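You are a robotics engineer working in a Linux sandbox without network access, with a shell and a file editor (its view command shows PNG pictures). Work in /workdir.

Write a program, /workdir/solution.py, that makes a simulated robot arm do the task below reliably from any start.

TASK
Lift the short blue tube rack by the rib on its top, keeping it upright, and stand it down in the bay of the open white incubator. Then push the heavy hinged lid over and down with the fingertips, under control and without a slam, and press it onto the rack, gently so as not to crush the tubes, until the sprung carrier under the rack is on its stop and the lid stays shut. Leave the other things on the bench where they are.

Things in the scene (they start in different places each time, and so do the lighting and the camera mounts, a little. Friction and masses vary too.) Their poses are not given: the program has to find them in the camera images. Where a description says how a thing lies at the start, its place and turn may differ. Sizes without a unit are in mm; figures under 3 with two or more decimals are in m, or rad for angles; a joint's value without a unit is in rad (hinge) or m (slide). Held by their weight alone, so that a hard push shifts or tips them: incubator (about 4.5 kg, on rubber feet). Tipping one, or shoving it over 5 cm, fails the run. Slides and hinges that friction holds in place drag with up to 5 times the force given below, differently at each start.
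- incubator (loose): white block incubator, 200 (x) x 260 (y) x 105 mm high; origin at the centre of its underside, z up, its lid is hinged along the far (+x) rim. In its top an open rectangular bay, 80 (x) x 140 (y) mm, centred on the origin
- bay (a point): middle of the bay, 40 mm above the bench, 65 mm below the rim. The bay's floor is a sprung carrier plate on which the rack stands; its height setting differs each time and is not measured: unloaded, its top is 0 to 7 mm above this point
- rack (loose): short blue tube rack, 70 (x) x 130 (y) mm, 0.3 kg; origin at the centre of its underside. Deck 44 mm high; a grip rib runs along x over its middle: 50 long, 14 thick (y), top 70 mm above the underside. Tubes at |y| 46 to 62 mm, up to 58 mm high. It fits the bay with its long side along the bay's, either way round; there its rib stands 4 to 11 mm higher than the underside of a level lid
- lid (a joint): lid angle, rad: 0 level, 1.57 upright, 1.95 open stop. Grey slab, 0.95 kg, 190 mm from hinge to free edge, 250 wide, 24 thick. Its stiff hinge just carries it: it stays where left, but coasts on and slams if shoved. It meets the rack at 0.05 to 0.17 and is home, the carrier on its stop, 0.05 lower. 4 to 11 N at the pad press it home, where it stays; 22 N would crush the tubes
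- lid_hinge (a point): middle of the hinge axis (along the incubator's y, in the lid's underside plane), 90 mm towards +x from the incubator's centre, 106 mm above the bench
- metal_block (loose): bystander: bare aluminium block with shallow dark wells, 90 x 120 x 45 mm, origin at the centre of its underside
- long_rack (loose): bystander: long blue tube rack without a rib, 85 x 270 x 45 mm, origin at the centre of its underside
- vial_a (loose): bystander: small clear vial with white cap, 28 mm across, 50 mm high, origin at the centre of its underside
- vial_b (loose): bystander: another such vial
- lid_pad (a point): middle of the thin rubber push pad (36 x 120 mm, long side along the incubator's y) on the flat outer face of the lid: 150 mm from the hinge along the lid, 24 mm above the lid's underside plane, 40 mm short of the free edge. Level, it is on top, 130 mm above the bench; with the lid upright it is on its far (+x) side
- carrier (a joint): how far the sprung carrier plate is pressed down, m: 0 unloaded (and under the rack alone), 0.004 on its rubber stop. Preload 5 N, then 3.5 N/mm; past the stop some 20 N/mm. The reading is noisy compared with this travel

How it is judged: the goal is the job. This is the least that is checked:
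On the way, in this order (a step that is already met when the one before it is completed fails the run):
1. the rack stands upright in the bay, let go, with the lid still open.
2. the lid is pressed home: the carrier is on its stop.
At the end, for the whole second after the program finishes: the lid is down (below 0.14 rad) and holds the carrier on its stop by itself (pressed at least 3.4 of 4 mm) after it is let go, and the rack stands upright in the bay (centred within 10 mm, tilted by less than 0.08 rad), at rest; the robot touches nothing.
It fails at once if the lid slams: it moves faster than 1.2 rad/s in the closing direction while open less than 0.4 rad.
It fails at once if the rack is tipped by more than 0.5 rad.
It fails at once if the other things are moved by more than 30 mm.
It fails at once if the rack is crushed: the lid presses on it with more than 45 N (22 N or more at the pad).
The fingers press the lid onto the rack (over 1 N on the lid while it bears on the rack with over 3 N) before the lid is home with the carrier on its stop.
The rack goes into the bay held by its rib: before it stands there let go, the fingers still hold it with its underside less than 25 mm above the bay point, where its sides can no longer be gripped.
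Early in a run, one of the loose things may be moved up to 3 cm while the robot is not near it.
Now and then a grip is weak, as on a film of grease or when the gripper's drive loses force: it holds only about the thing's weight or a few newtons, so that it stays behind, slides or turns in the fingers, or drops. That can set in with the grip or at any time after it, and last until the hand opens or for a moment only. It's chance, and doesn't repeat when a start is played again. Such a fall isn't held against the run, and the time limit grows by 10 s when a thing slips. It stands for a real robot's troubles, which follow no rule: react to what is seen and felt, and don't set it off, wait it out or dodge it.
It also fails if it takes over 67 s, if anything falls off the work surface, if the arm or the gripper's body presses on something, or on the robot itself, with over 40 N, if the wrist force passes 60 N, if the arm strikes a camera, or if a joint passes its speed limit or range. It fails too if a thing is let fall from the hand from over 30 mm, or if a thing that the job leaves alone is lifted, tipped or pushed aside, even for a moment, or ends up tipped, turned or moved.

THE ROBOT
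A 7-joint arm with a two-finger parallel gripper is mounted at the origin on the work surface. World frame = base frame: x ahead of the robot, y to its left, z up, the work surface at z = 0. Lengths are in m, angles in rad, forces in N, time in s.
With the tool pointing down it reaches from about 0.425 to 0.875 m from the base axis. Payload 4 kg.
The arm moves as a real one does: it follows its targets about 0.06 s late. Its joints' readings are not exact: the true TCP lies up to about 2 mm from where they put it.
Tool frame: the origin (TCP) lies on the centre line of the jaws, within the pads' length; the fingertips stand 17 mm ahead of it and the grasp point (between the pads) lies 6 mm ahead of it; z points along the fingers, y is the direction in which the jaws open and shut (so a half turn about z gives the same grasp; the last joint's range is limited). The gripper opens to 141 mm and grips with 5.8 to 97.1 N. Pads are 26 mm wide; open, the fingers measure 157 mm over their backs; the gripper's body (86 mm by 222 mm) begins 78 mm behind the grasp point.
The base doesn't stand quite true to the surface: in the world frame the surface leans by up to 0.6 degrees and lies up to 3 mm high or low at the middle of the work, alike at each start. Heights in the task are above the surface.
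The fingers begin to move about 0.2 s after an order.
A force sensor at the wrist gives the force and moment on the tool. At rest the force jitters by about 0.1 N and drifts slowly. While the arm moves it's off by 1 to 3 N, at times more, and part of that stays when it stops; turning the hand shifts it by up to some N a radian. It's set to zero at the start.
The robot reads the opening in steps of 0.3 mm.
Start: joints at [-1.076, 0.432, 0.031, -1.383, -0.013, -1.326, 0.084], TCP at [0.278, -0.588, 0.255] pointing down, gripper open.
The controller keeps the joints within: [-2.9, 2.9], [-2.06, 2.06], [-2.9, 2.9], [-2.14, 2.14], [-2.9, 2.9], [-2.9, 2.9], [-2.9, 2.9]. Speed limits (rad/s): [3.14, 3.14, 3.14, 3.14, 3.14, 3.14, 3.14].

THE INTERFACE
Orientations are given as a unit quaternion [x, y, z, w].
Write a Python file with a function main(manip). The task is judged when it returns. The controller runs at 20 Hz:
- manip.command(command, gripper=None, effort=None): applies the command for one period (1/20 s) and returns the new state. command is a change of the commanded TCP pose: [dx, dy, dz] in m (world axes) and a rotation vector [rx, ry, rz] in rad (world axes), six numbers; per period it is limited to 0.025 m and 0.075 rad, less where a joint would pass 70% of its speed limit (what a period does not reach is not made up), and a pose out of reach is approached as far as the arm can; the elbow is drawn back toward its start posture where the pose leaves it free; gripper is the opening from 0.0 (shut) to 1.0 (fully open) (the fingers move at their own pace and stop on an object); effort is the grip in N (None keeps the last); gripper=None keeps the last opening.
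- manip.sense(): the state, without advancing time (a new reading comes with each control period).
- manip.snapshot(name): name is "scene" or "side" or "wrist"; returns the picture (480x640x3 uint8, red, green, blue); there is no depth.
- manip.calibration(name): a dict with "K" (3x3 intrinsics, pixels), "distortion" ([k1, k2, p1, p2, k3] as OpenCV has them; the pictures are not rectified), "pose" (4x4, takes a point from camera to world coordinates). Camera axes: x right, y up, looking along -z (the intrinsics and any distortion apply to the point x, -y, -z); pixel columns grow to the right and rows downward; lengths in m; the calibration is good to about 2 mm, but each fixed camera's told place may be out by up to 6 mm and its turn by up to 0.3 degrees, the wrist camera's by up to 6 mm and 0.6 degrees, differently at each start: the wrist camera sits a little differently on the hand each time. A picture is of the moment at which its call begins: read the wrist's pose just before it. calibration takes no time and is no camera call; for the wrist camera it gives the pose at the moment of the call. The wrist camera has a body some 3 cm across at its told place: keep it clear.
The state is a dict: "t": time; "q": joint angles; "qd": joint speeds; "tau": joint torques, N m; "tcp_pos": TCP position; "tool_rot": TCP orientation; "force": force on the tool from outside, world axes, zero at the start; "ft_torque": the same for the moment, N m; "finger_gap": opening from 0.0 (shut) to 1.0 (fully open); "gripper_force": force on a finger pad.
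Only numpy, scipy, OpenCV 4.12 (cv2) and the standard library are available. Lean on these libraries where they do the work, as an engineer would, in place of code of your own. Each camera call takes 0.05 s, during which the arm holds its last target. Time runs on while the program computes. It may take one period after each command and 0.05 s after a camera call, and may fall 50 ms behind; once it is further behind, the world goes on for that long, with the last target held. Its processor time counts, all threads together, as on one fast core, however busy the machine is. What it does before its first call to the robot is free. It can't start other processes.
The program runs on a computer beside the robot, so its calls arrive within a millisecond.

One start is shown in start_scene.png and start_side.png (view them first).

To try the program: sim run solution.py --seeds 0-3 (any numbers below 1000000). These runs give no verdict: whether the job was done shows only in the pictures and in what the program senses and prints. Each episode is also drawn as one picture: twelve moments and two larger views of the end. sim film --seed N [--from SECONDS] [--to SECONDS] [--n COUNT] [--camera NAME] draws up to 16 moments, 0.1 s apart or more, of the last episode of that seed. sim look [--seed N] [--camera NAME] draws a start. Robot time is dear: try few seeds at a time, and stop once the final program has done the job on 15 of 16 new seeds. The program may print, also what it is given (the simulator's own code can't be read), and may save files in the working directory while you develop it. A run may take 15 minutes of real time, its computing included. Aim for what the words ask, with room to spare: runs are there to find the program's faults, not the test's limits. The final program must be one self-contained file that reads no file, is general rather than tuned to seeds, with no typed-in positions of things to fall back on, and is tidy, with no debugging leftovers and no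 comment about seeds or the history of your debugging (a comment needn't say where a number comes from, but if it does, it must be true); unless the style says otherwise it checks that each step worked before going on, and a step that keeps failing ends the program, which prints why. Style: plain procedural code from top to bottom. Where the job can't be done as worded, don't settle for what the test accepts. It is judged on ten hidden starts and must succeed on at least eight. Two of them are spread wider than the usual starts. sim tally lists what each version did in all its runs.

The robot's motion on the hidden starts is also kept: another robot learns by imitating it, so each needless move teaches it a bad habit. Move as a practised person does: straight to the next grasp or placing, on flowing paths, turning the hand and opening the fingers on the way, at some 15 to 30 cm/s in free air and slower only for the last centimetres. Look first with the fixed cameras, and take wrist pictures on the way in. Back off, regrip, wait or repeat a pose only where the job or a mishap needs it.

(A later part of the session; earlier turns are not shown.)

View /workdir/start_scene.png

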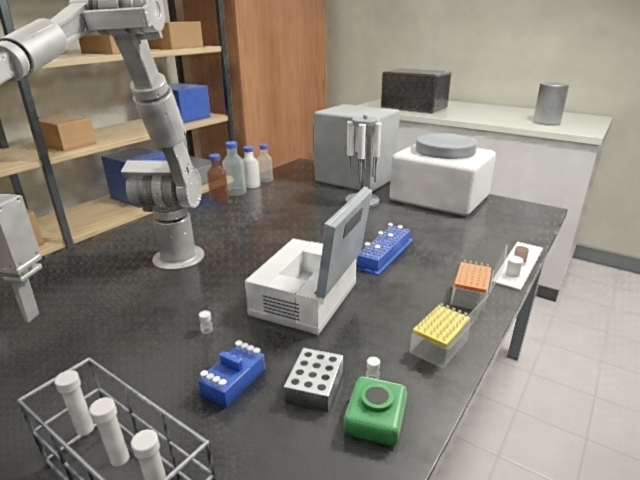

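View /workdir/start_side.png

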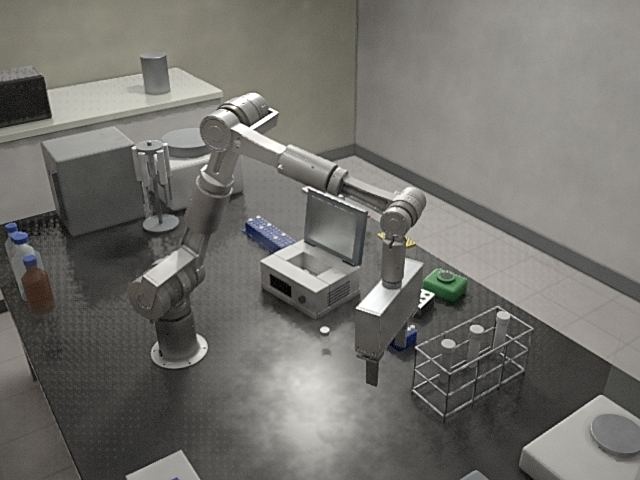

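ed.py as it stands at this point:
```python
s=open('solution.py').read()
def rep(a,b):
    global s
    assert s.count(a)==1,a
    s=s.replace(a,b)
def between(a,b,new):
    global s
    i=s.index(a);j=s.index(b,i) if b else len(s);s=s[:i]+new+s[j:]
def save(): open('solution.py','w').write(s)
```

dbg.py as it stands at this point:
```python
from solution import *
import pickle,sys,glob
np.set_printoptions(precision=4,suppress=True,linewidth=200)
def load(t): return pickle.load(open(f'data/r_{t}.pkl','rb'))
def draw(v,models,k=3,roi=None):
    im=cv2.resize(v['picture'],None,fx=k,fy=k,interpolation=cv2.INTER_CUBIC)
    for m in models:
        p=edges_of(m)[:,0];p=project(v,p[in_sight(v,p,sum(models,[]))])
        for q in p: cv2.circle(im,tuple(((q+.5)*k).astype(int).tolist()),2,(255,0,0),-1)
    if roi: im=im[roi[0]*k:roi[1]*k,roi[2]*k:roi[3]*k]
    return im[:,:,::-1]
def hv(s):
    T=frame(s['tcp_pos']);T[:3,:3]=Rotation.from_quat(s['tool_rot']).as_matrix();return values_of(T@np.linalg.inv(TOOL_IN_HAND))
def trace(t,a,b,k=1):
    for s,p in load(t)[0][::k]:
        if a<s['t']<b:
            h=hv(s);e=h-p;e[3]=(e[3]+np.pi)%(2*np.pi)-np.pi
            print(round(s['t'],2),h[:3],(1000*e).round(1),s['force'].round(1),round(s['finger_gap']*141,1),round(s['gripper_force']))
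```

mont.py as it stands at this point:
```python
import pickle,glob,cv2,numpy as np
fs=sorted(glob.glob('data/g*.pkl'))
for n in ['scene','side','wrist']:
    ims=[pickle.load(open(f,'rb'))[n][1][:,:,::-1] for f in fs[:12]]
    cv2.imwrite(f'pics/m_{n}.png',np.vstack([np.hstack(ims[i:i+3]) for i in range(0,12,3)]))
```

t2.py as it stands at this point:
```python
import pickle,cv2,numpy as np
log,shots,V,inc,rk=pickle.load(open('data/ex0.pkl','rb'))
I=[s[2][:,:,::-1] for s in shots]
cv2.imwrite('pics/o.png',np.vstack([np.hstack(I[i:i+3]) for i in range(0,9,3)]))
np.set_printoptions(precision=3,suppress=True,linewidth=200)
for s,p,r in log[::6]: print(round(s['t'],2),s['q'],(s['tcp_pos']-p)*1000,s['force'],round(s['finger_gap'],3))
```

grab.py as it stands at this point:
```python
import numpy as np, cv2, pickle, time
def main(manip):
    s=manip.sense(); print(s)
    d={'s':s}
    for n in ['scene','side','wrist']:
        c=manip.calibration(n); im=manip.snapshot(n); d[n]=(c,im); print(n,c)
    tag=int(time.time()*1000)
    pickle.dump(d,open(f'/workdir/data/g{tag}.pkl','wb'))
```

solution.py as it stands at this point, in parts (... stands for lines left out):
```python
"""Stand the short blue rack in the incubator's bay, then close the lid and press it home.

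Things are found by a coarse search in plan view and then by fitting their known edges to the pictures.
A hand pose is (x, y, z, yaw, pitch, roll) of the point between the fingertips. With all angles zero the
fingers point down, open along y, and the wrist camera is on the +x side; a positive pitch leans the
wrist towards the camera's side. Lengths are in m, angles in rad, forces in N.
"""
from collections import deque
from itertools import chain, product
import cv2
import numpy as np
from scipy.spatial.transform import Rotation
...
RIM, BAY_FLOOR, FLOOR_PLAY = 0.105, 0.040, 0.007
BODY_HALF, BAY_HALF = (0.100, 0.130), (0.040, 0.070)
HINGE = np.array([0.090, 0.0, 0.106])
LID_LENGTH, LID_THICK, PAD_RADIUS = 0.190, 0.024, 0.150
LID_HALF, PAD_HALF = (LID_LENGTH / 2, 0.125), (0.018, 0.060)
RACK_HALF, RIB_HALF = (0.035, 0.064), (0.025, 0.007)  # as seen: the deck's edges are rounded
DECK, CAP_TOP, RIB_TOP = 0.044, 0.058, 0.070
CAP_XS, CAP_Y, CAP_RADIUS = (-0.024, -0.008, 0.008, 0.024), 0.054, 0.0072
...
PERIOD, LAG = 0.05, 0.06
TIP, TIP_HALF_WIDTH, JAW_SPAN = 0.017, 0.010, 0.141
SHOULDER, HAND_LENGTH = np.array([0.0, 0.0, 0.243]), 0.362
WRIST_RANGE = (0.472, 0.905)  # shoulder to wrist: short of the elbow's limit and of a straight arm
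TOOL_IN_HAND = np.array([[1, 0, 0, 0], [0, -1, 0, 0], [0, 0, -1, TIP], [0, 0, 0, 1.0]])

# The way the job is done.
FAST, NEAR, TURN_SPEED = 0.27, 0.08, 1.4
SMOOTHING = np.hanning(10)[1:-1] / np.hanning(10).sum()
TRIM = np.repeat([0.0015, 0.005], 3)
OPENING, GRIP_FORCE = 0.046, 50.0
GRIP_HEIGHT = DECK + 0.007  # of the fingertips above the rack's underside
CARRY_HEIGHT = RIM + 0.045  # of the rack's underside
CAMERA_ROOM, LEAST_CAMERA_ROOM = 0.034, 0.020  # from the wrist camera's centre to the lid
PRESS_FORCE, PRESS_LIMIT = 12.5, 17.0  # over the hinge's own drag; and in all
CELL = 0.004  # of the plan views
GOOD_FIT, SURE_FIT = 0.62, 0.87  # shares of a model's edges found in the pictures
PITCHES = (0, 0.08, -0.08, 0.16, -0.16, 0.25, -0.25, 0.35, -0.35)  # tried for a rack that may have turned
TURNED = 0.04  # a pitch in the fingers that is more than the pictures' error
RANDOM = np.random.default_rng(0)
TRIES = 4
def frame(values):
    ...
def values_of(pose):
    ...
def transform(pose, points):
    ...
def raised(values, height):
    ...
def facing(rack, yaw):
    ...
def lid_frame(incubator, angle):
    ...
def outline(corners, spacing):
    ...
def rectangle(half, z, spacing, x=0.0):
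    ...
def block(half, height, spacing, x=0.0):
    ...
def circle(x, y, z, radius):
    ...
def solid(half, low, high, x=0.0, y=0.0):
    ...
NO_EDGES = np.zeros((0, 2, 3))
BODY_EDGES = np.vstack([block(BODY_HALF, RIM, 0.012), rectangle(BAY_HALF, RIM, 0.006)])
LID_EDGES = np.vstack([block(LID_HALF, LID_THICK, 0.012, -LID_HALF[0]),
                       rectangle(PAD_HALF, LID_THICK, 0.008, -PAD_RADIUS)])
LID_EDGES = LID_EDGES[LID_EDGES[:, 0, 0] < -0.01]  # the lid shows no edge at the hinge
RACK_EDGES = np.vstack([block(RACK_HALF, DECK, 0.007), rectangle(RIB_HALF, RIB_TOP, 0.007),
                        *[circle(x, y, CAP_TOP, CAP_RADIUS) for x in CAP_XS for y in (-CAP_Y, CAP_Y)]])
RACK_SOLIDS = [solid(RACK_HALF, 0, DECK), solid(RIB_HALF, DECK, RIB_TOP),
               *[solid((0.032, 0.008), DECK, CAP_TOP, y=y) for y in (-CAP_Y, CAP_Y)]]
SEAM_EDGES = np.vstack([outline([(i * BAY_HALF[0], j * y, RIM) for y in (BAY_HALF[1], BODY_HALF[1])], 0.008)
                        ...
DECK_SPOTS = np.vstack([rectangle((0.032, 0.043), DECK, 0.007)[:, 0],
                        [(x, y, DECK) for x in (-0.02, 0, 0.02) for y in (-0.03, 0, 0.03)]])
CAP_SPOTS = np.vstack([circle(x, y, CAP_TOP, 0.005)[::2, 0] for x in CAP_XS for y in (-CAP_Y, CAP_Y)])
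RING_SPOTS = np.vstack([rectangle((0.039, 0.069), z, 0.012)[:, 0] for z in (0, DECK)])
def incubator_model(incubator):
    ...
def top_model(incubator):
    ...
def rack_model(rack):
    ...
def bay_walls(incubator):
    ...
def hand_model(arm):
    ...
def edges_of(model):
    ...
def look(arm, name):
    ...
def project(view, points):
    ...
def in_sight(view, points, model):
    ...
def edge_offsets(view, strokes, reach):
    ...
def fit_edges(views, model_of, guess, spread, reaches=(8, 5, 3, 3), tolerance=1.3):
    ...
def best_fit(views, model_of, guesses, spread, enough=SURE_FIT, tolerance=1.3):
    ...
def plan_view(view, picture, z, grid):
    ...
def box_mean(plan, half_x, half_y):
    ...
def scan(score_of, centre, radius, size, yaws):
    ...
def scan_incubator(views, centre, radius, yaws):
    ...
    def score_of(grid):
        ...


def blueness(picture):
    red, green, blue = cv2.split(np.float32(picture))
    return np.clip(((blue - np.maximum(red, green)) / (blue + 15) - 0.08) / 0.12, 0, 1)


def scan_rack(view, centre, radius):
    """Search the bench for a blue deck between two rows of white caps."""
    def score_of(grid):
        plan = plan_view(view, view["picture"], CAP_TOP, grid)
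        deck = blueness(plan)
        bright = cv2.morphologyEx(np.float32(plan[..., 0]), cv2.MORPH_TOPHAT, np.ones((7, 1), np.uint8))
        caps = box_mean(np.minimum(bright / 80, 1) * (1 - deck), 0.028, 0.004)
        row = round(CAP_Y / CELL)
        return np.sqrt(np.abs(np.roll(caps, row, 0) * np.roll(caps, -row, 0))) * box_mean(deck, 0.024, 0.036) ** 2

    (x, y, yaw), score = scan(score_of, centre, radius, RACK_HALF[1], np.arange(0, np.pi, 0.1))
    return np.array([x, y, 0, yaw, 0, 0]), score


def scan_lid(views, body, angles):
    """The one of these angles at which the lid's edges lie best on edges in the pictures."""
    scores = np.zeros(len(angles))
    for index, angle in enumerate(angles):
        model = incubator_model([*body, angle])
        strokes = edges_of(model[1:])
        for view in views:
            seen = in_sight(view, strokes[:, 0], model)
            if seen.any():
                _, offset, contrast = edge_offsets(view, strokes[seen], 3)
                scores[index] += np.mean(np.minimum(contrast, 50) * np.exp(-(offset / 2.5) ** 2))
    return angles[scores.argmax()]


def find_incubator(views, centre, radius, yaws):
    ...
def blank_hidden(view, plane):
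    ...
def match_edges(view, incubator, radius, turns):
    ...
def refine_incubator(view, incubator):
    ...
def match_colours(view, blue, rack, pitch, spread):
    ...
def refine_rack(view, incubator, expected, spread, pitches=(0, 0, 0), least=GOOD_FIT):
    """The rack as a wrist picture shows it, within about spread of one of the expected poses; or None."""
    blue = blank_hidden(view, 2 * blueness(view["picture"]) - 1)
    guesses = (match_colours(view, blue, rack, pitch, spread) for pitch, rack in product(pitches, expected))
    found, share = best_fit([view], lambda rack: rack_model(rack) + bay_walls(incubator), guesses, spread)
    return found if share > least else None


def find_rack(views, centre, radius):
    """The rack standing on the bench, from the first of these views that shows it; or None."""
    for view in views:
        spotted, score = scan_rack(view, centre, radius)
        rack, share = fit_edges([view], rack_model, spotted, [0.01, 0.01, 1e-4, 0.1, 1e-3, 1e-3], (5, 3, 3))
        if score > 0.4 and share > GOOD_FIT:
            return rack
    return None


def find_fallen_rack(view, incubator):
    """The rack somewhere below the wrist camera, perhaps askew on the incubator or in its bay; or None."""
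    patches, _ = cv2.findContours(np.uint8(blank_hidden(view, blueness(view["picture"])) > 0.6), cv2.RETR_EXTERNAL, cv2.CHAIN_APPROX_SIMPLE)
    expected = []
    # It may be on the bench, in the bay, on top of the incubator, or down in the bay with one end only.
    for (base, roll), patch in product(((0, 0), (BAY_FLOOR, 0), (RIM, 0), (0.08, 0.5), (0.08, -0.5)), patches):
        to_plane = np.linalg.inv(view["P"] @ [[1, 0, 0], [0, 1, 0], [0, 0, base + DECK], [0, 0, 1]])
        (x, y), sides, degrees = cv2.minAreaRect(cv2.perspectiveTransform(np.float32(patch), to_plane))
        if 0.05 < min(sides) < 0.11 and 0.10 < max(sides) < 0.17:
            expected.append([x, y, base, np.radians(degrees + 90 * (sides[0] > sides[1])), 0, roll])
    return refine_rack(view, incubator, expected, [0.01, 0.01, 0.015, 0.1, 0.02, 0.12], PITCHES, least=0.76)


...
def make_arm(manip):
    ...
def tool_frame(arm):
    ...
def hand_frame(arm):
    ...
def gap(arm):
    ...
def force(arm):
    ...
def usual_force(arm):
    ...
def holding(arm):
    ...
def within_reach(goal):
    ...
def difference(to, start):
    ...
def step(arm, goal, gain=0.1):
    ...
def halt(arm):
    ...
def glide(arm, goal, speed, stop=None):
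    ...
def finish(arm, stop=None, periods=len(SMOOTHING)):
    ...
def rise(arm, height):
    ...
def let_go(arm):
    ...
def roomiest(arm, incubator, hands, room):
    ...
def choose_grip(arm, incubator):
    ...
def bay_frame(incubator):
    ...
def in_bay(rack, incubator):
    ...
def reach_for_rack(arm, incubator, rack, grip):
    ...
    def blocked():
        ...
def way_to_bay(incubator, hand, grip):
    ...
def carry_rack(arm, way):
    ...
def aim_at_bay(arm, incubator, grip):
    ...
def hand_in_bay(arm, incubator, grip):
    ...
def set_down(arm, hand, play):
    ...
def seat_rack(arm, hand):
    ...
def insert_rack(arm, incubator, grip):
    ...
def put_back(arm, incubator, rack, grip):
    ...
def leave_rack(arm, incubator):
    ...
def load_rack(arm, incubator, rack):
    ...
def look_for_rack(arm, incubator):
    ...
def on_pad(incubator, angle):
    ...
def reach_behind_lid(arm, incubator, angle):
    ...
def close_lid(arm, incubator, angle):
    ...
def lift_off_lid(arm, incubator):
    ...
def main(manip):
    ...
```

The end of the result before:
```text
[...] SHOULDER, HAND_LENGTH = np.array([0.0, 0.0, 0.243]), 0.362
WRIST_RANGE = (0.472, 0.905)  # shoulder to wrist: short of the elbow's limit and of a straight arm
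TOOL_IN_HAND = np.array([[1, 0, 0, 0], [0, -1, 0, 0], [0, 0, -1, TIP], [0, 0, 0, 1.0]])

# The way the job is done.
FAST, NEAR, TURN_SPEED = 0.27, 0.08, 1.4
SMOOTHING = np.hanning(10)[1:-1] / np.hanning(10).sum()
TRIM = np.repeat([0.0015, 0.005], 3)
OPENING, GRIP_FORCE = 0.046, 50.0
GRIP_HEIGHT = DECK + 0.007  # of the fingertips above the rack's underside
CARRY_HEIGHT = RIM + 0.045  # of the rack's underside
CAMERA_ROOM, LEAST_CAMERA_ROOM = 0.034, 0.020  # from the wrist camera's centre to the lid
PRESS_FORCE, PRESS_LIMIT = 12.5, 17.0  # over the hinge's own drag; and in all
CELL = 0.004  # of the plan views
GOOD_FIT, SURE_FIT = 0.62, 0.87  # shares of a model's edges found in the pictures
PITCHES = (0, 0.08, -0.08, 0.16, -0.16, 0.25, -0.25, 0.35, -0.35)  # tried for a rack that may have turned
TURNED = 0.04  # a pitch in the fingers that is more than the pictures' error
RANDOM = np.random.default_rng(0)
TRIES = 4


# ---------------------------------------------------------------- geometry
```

```bash
cd /workdir; python3 - <<'E'
from ed import *
rep('''    patches, _ = cv2.findContours(np.uint8(blank_hidden(view, blueness(view["picture"])) > 0.6), cv2''','''    blue = blank_hidden(view, blueness(view["picture"])) > 0.6
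    patches, _ = cv2.findContours(np.uint8(blue), cv2''')
rep("TRIM = np.repeat([0.0015, 0.005], 3)","TRIM = np.repeat([0.0015, 0.005], 3)  # the most position and turn error that is acted on in a period")
rep('''If held, it may have slipped.''' if 'If held' in s else "Things are found by a coarse search in plan view and then","Things are found by a coarse search and then")
save()
E
sim run solution.py --seeds 100-107
```

```text
seed 100: ran (17.26 s, 0.16 s of it while the program computed)
  peaks (forces smoothed over 0.04 s; joint_speed as a share of its limit): {'wrist_N': 14.19, 'joint_speed': 0.47}
  printed:
    Done: the rack is in the bay and the lid stays down at 0.05 rad.
seed 101: ran (16.77 s, 0.12 s of it while the program computed)
  peaks (forces smoothed over 0.04 s; joint_speed as a share of its limit): {'wrist_N': 14.18, 'joint_speed': 0.37}
  printed:
    Done: the rack is in the bay and the lid stays down at 0.07 rad.
seed 102: ran (17.02 s, 0.12 s of it while the program computed)
  peaks (forces smoothed over 0.04 s; joint_speed as a share of its limit): {'wrist_N': 14.17, 'joint_speed': 0.39}
  printed:
    Done: the rack is in the bay and the lid stays down at 0.04 rad.
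seed 103: ran (2.61 s, 0.91 s of it while the program computed)
  peaks (forces smoothed over 0.04 s; joint_speed as a share of its limit): {'wrist_N': 0.01, 'joint_speed': 0.0}
  printed:
    Stopped: the rack is not found in the pictures.
seed 104: ran (16.29 s, 0.19 s of it while the program computed)
  peaks (forces smoothed over 0.04 s; joint_speed as a share of its limit): {'wrist_N': 14.21, 'joint_speed': 0.37}
  printed:
    Done: the rack is in the bay and the lid stays down at 0.07 rad.
seed 105: ran (18.01 s, 0.31 s of it while the program computed)
  peaks (forces smoothed over 0.04 s; joint_speed as a share of its limit): {'wrist_N': 14.86, 'joint_speed': 0.36}
  printed:
    Done: the rack is in the bay and the lid stays down at 0.01 rad.
seed 106: ran (17.34 s, 0.14 s of it while the program computed)
  peaks (forces smoothed over 0.04 s; joint_speed as a share of its limit): {'wrist_N': 14.87, 'joint_speed': 0.38}
  printed:
    Done: the rack is in the bay and the lid stays down at 0.00 rad.
seed 107: ran (17.94 s, 0.19 s of it while the program computed)
  peaks (forces smoothed over 0.04 s; joint_speed as a share of its limit): {'wrist_N': 13.75, 'joint_speed': 0.46}
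  printed:
    Done: the rack is in the bay and the lid stays down at -0.01 rad.
seed 100 drawn, picture: /workdir/pics/film_44_100.png
seed 101 drawn, picture: /workdir/pics/film_44_101.png
seed 102 drawn, picture: /workdir/pics/film_44_102.png
seed 104 drawn, picture: /workdir/pics/film_44_104.png
seed 105 drawn, picture: /workdir/pics/film_44_105.png
seed 106 drawn, picture: /workdir/pics/film_44_106.png
seed 107 drawn, picture: /workdir/pics/film_44_107.png
8 run
```

```bash
cd /workdir; sed -i 's/; print(s)//; s/; print(n,c)//' grab.py; sim run grab.py --seeds 103 >/dev/null; sim run grab.py --seeds 20-55 | tail -1; cat > t13.py <<'E'
from dbg import *
class M:
    def __init__(s,d):s.d=d
    def sense(s):return s.d['s']
    def calibration(s,n):return s.d[n][0]
    def snapshot(s,n):return s.d[n][1]
o=[];fs=sorted(glob.glob('data/g*.pkl'))
for k,f in enumerate(fs):
    arm=make_arm(M(pickle.load(open(f,'rb'))));V=[look(arm,n) for n in('scene','side')];c=np.array([.55,0])
    inc=find_incubator(V,c,.32,np.arange(-.72,.73,.06));r=find_rack(V,c,.52);x=[]
    for v in V:
        sp,sc=scan_rack(v,c,.52);f=fit_edges([v],rack_model,sp,[.01,.01,1e-4,.1,1e-3,1e-3],(5,3,3));x+=[sc,f[1],scan_rack(v,np.array([.55,.35]),.3)[1]]
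    q=None if inc is None else round(fit_edges(V,incubator_model,inc,[.01,.01,.002,.05,.05],(6,4,3))[1],2)
    print(k,None if inc is None else inc.round(3),q,None if r is None else r[[0,1,3]].round(3),np.round(x,2))
    if r is None or inc is None or x[0]<.6:o.append(np.hstack([draw(v,[] if r is None else [rack_model(r)],2,roi) for v,roi in zip(V,((230,480,20,420),(200,450,200,600)))]))
cv2.imwrite('pics/o.png',np.vstack(o[:4]))
E
OMP_NUM_THREADS=1 python3 t13.py
```

View /workdir/pics/o.png

```text
36 run
0 [ 0.533 -0.013  0.    -0.197  1.804] 0.87 [ 0.411 -0.375  1.49 ] [0.93 0.84 0.05 0.24 0.62 0.21]
1 [ 0.413  0.127 -0.001  0.18   1.68 ] 0.96 [ 0.462 -0.395  0.376] [0.78 0.96 0.12 0.17 0.77 0.16]
2 [ 0.441  0.111 -0.002  0.03   1.626] 0.96 [ 0.559 -0.242  1.215] [0.96 0.93 0.2  0.11 0.54 0.11]
3 [ 0.545  0.019 -0.002 -0.161  1.754] 0.89 [ 0.531 -0.266  2.435] [0.94 0.93 0.   0.18 0.51 0.18]
4 [ 0.481  0.165 -0.001 -0.171  1.756] 0.91 [ 0.478 -0.2    0.767] [0.94 0.89 0.11 0.21 0.5  0.22]
5 [ 0.578  0.09  -0.    -0.084  1.623] 0.93 [ 0.428 -0.386  2.229] [0.88 0.92 0.   0.24 0.75 0.25]
6 [ 0.468  0.205 -0.001 -0.112  1.686] 0.94 [ 0.482 -0.221  0.969] [0.91 0.87 0.01 0.27 0.63 0.27]
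7 [ 0.515  0.05  -0.001 -0.05   1.843] 0.93 [ 0.557 -0.307  2.151] [0.75 0.91 0.01 0.23 0.77 0.23]
8 [ 0.485  0.111 -0.002  0.111  1.823] 0.93 [ 0.525 -0.352  0.47 ] [0.92 0.95 0.01 0.24 0.59 0.25]
9 [ 0.445  0.15  -0.001  0.106  1.773] 0.95 [ 0.571 -0.283  2.984] [0.87 0.95 0.09 0.26 0.67 0.27]
10 [ 0.544 -0.015 -0.001 -0.189  1.646] 0.88 [ 0.423 -0.368  0.514] [0.9  0.95 0.08 0.19 0.54 0.19]
11 [ 0.477 -0.001  0.    -0.143  1.731] 0.91 [ 0.556 -0.384  0.983] [0.86 0.93 0.12 0.21 0.74 0.22]
12 [0.491 0.072 0.    0.15  1.763] 0.7 None [0.1  0.39 0.02 0.28 0.7  0.26]
13 [ 0.566  0.018 -0.    -0.163  1.757] 0.88 [ 0.571 -0.363  1.058] [0.91 0.92 0.   0.17 0.7  0.17]
14 [ 0.538  0.095 -0.001  0.006  1.705] 0.95 [ 0.354 -0.316  1.442] [0.95 0.93 0.09 0.48 0.88 0.17]
15 [ 0.551 -0.089 -0.001  0.06   1.724] 0.89 [ 0.431 -0.379  1.153] [0.89 0.89 0.06 0.17 0.72 0.16]
16 [ 0.518  0.135 -0.001 -0.155  1.777] 0.93 [ 0.604 -0.366  0.904] [0.92 0.92 0.   0.33 0.52 0.26]
17 [ 0.526 -0.035 -0.002 -0.061  1.613] 0.91 [ 0.666 -0.251  1.584] [0.89 0.87 0.05 0.27 0.77 0.27]
18 [ 0.448  0.059 -0.002  0.085  1.807] 0.96 [ 0.425 -0.41   0.435] [0.61 0.87 0.1  0.24 0.54 0.22]
19 [ 0.411  0.154 -0.002 -0.074  1.838] 0.95 [ 0.404 -0.212  0.663] [0.89 0.88 0.23 0.91 0.91 0.4 ]
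20 [ 0.445 -0.031 -0.003  0.004  1.75 ] 0.91 [ 0.57  -0.249  1.434] [0.91 0.91 0.19 0.14 0.61 0.15]
21 [ 0.524  0.217 -0.002 -0.189  1.629] 0.91 [ 0.357 -0.319  0.906] [0.82 0.9  0.   0.25 0.48 0.26]
22 [ 0.469 -0.005 -0.001  0.038  1.807] 0.94 [ 0.582 -0.3    1.878] [0.96 0.84 0.19 0.28 0.77 0.27]
23 [ 0.443  0.043 -0.002 -0.098  1.64 ] 0.95 [ 0.591 -0.283  1.304] [0.96 0.94 0.21 0.1  0.53 0.09]
24 [ 0.464 -0.03   0.001 -0.01   1.777] 0.9 [ 0.59  -0.253  1.387] [0.92 0.96 0.19 0.22 0.73 0.21]
25 [ 0.45   0.102  0.    -0.071  1.778] 0.91 [ 0.566 -0.275  0.279] [0.9  0.96 0.09 0.18 0.67 0.18]
26 [0.495 0.055 0.    0.064 1.728] 0.95 [ 0.491 -0.312  0.892] [0.92 0.93 0.18 0.19 0.67 0.19]
27 [ 0.472  0.08  -0.002 -0.102  1.749] 0.95 [ 0.533 -0.225  1.784] [0.49 0.66 0.18 0.25 0.78 0.26]
28 [ 0.473 -0.048  0.     0.182  1.639] 0.87 [ 0.494 -0.377  1.751] [0.83 0.96 0.14 0.23 0.58 0.17]
29 [ 0.482 -0.025 -0.001 -0.042  1.781] 0.93 [ 0.601 -0.229  1.653] [0.95 0.97 0.11 0.22 0.73 0.21]
30 [ 0.535 -0.008 -0.001  0.051  1.834] 0.9 [ 0.397 -0.394  1.666] [0.93 0.95 0.08 0.21 0.64 0.22]
31 [ 0.475  0.047 -0.002  0.082  1.686] 0.9 [ 0.538 -0.339  3.1  ] [0.88 0.87 0.1  0.17 0.6  0.16]
32 [ 0.463  0.164 -0.001 -0.075  1.753] 0.95 [ 0.644 -0.326  1.573] [0.95 0.85 0.07 0.63 0.77 0.33]
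33 [ 0.478  0.037 -0.001 -0.178  1.758] 0.95 [ 0.604 -0.351  2.181] [0.84 0.94 0.09 0.85 0.87 0.24]
34 [ 0.502  0.143 -0.001  0.13   1.816] 0.93 [ 0.535 -0.377  1.857] [0.96 0.96 0.22 0.44 0.68 0.25]
35 [ 0.527 -0.025 -0.001  0.074  1.636] 0.92 [ 0.569 -0.332  2.342] [0.93 0.91 0.03 0.38 0.61 0.37]
36 [ 0.509 -0.097  0.     0.131  1.742] 0.86 [ 0.631 -0.351  2.407] [0.21 0.91 0.15 0.41 0.72 0.26]
37 [ 0.549  0.035 -0.001  0.186  1.635] 0.93 [ 0.358 -0.239  2.934] [0.87 0.88 0.04 0.46 0.96 0.11]
38 [ 0.57   0.07  -0.     0.126  1.727] 0.92 None [0.33 0.71 0.   0.28 0.78 0.29]
39 [ 0.457  0.051 -0.001  0.045  1.837] 0.97 [ 0.653 -0.203  1.059] [0.91 0.98 0.2  0.35 0.61 0.35]
40 [ 0.416  0.126 -0.001 -0.159  1.843] 0.97 [ 0.622 -0.343  2.422] [0.92 0.94 0.18 0.56 0.97 0.22]
41 [ 0.507 -0.022 -0.001  0.072  1.769] 0.91 [ 0.5   -0.324  1.517] [0.93 0.95 0.07 0.22 0.53 0.23]
42 [ 0.451  0.13  -0.001  0.187  1.667] 0.97 [ 0.502 -0.385  0.295] [0.84 0.93 0.17 0.24 0.69 0.24]
43 [ 0.441  0.14  -0.001  0.046  1.77 ] 0.95 [ 0.503 -0.276  0.103] [0.92 0.97 0.03 0.13 0.58 0.14]
44 [ 0.508 -0.021 -0.001 -0.111  1.796] 0.87 [ 0.407 -0.281  0.874] [0.84 0.96 0.09 0.2  0.8  0.2 ]
45 [ 0.571  0.093 -0.002 -0.199  1.738] 0.93 [ 0.401 -0.317  2.557] [0.91 0.98 0.   0.44 0.69 0.3 ]
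46 [ 0.562 -0.019 -0.001  0.176  1.628] 0.9 [ 0.554 -0.29   0.141] [0.97 0.98 0.08 0.19 0.74 0.19]
47 [ 0.432 -0.045 -0.001  0.028  1.63 ] 0.94 [ 0.497 -0.306  0.957] [0.54 0.9  0.12 0.24 0.72 0.26]
48 [ 0.488  0.135 -0.    -0.105  1.728] 0.91 [ 0.606 -0.342  2.056] [0.17 0.42 0.09 0.52 0.63 0.28]
```

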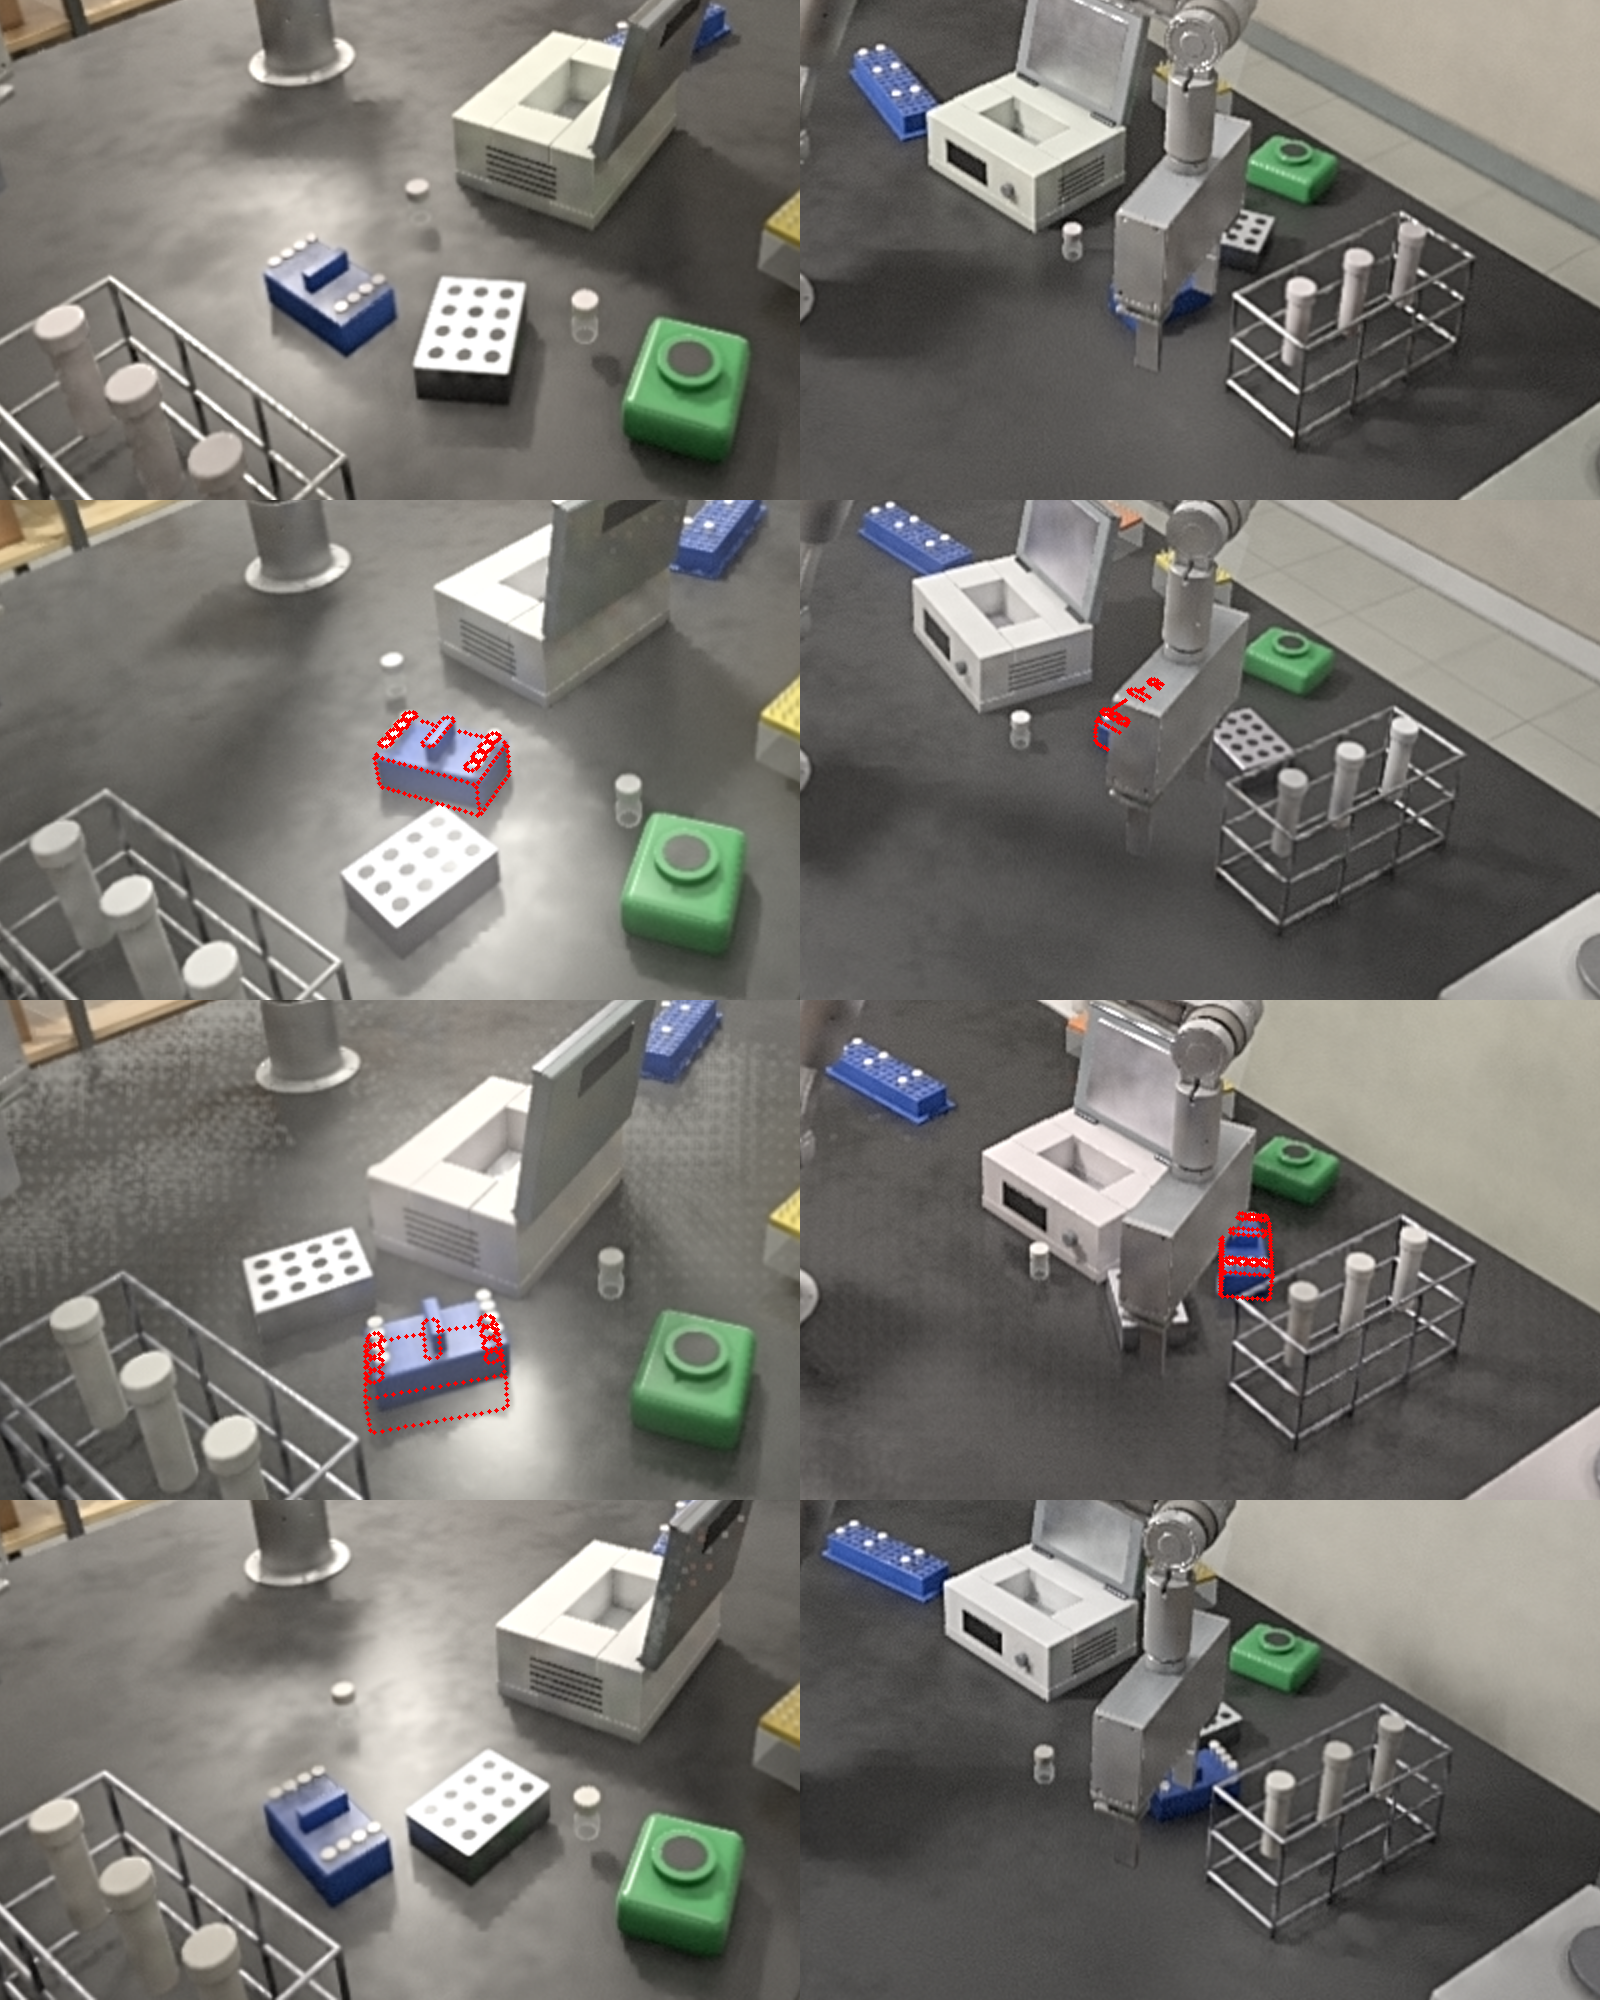

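```bash
cd /workdir; python3 - <<'E'
from ed import *
between("def scan_rack","def scan_lid","")
rep("(blue + 15) - 0.08) / 0.12","(blue + 15) - 0.06) / 0.1")
between("def find_rack","def find_fallen_rack",'''def blue_patches(view):
    """The convex outlines of the blue patches in the picture, thin gaps bridged."""
    blue = np.uint8(blank_hidden(view, blueness(view["picture"])) > 0.5)
    blue = cv2.morphologyEx(blue, cv2.MORPH_CLOSE, np.ones((7, 7), np.uint8))
    patches, _ = cv2.findContours(blue, cv2.RETR_EXTERNAL, cv2.CHAIN_APPROX_SIMPLE)
    return [np.float32(cv2.convexHull(patch)) for patch in patches if cv2.contourArea(patch) > 200]


def onto_plane(view, pixels, z):
    return cv2.perspectiveTransform(pixels, np.linalg.inv(view["P"] @ [[1, 0, 0], [0, 1, 0], [0, 0, z], [0, 0, 1]]))


def overlap(view, rack, patch):
    """Intersection over union of the rack's silhouette and a patch."""
    corners = [corner for box in RACK_SOLIDS[:2] for corner in product(*box.T)]
    shape = cv2.convexHull(np.float32(project(view, transform(frame(rack), corners))))
    common, _ = cv2.intersectConvexConvex(shape, patch)
    return common / (cv2.contourArea(shape) + cv2.contourArea(patch) - common)


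def find_rack(views, centre, radius):
    """The rack standing on the bench, from the first of these views that shows it; or None.
    Of the blue patches, it is the one that has both the rack's silhouette and its edges."""
    for view in views:
        blue = blank_hidden(view, 2 * blueness(view["picture"]) - 1)
        best = None, 0.6
        for patch in blue_patches(view):
            moments = cv2.moments(patch)
            x, y = onto_plane(view, np.array([[[moments["m10"], moments["m01"]]]]) / moments["m00"], DECK * 0.6)[0, 0]
            if np.hypot(x - centre[0], y - centre[1]) > radius:
                continue
            poses = [[x, y, 0, yaw, 0, 0] for yaw in np.arange(0, np.pi, 0.2)]
            for pose in sorted(poses, key=lambda pose: -overlap(view, pose, patch))[:3]:
                if overlap(view, pose, patch) < 0.55:
                    break
                guess = match_colours(view, blue, pose, 0, [0.006, 0.006, 0, 0.12, 0, 0])
                rack, share = fit_edges([view], rack_model, guess, [0.01, 0.01, 1e-4, 0.1, 1e-3, 1e-3], (5, 3, 3))
                best = max(best, (rack, share * overlap(view, rack, patch)), key=lambda fit: fit[1])
        if best[0] is not None:
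            return best[0]
    return None


''')
between('''    blue = blank_hidden(view, blueness(view["picture"])) > 0.6''','''    expected = []''','''    patches = blue_patches(view)
''')
between("        to_plane = np.linalg.inv(view","        if 0.05 <","        (x, y), sides, degrees = cv2.minAreaRect(onto_plane(view, patch, base + DECK))\n")
save()
E
cat > t13.py <<'E'
from dbg import *
import time,solution
class M:
    def __init__(s,d):s.d=d
    def sense(s):return s.d['s']
    def calibration(s,n):return s.d[n][0]
    def snapshot(s,n):return s.d[n][1]
o=[];fs=sorted(glob.glob('data/g*.pkl'));C=[]
fe=solution.fit_edges;ov=solution.overlap
def fe2(*a,**k):
    r=fe(*a,**k);C.append([r[0],r[1],None]);return r
def ov2(v,r,p):
    x=ov(v,r,p)
    if C and r is C[-1][0]:C[-1][2]=x
    return x
solution.fit_edges=fe2;solution.overlap=ov2
for k,f in enumerate(fs):
    arm=make_arm(M(pickle.load(open(f,'rb'))));V=[look(arm,n) for n in('scene','side')];c=np.array([.55,0])
    inc=find_incubator(V,c,.32,np.arange(-.72,.73,.06));q=C[-1][1];C.clear();t=time.time();r=find_rack(V,c,.52);t=time.time()-t
    fl=[(x[1],x[2]) for x in C if x[0][1]>0];tr=[(x[1],x[2]) for x in C if x[0][1]<0]
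    b=lambda l:np.round(max(l,key=lambda x:x[0]*x[1]),2) if l else None
    C.clear();r2=find_rack(V[1:],c,.52)
    print(k,round(q,2),None if r is None else r[[0,1,3]].round(3),b(tr),'false',b(fl),round(t,2),'side',None if r2 is None else r2[[0,1,3]].round(2))
    if k in(12,36):o.append(np.hstack([draw(v,[rack_model(r),incubator_model(inc)],2,roi) for v,roi in zip(V,((180,480,20,420),(150,450,200,600)))]))
cv2.imwrite('pics/o.png',np.vstack(o[:4]))
E
OMP_NUM_THREADS=1 python3 t13.py
```

View /workdir/pics/o.png

```text
0 0.86 None [0.59 0.89] false [0.45 0.48] 0.1 side None
1 0.96 [ 0.462 -0.395  0.377] [0.96 0.93] false [0.58 0.52] 0.12 side None
2 0.96 [ 0.559 -0.242  1.215] [0.92 0.93] false [0.51 0.53] 0.12 side None
3 0.88 [ 0.531 -0.266  2.435] [0.93 0.87] false None 0.07 side None
4 0.92 [ 0.478 -0.2    0.767] [0.89 0.84] false [0.45 0.67] 0.13 side None
5 0.92 [ 0.428 -0.386  2.228] [0.92 0.92] false None 0.07 side None
6 0.94 [ 0.482 -0.221  0.971] [0.86 0.86] false None 0.08 side None
7 0.94 [ 0.557 -0.307  2.15 ] [0.91 0.9 ] false None 0.07 side None
8 0.93 [ 0.525 -0.352  0.468] [0.95 0.95] false None 0.07 side None
9 0.94 [ 0.571 -0.283  2.984] [0.96 0.92] false [0.56 0.49] 0.13 side None
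10 0.88 None [0.64 0.88] false [0.56 0.68] 0.17 side None
11 0.91 [ 0.556 -0.384  0.983] [0.93 0.88] false [0.55 0.55] 0.12 side None
12 0.71 None [0.35 0.59] false [0.47 0.53] 0.13 side None
Traceback (most recent call last):
  File "/workdir/t13.py", line 24, in <module>
    if k in(12,36):o.append(np.hstack([draw(v,[rack_model(r),incubator_model(inc)],2,roi) for v,roi in zip(V,((180,480,20,420),(150,450,200,600)))]))
                                               ~~~~~~~~~~^^^
  File "/workdir/solution.py", line 149, in rack_model
    return [(frame(rack), RACK_EDGES, RACK_SOLIDS)]
             ~~~~~^^^^^^
  File "/workdir/solution.py", line 56, in frame
    pose[:3, :3] = Rotation.from_euler("ZYX", (*values[3:], 0, 0, 0)[:3]).as_matrix()
                                                ~~~~~~^^^^
TypeError: 'NoneType' object is not subscriptable
```

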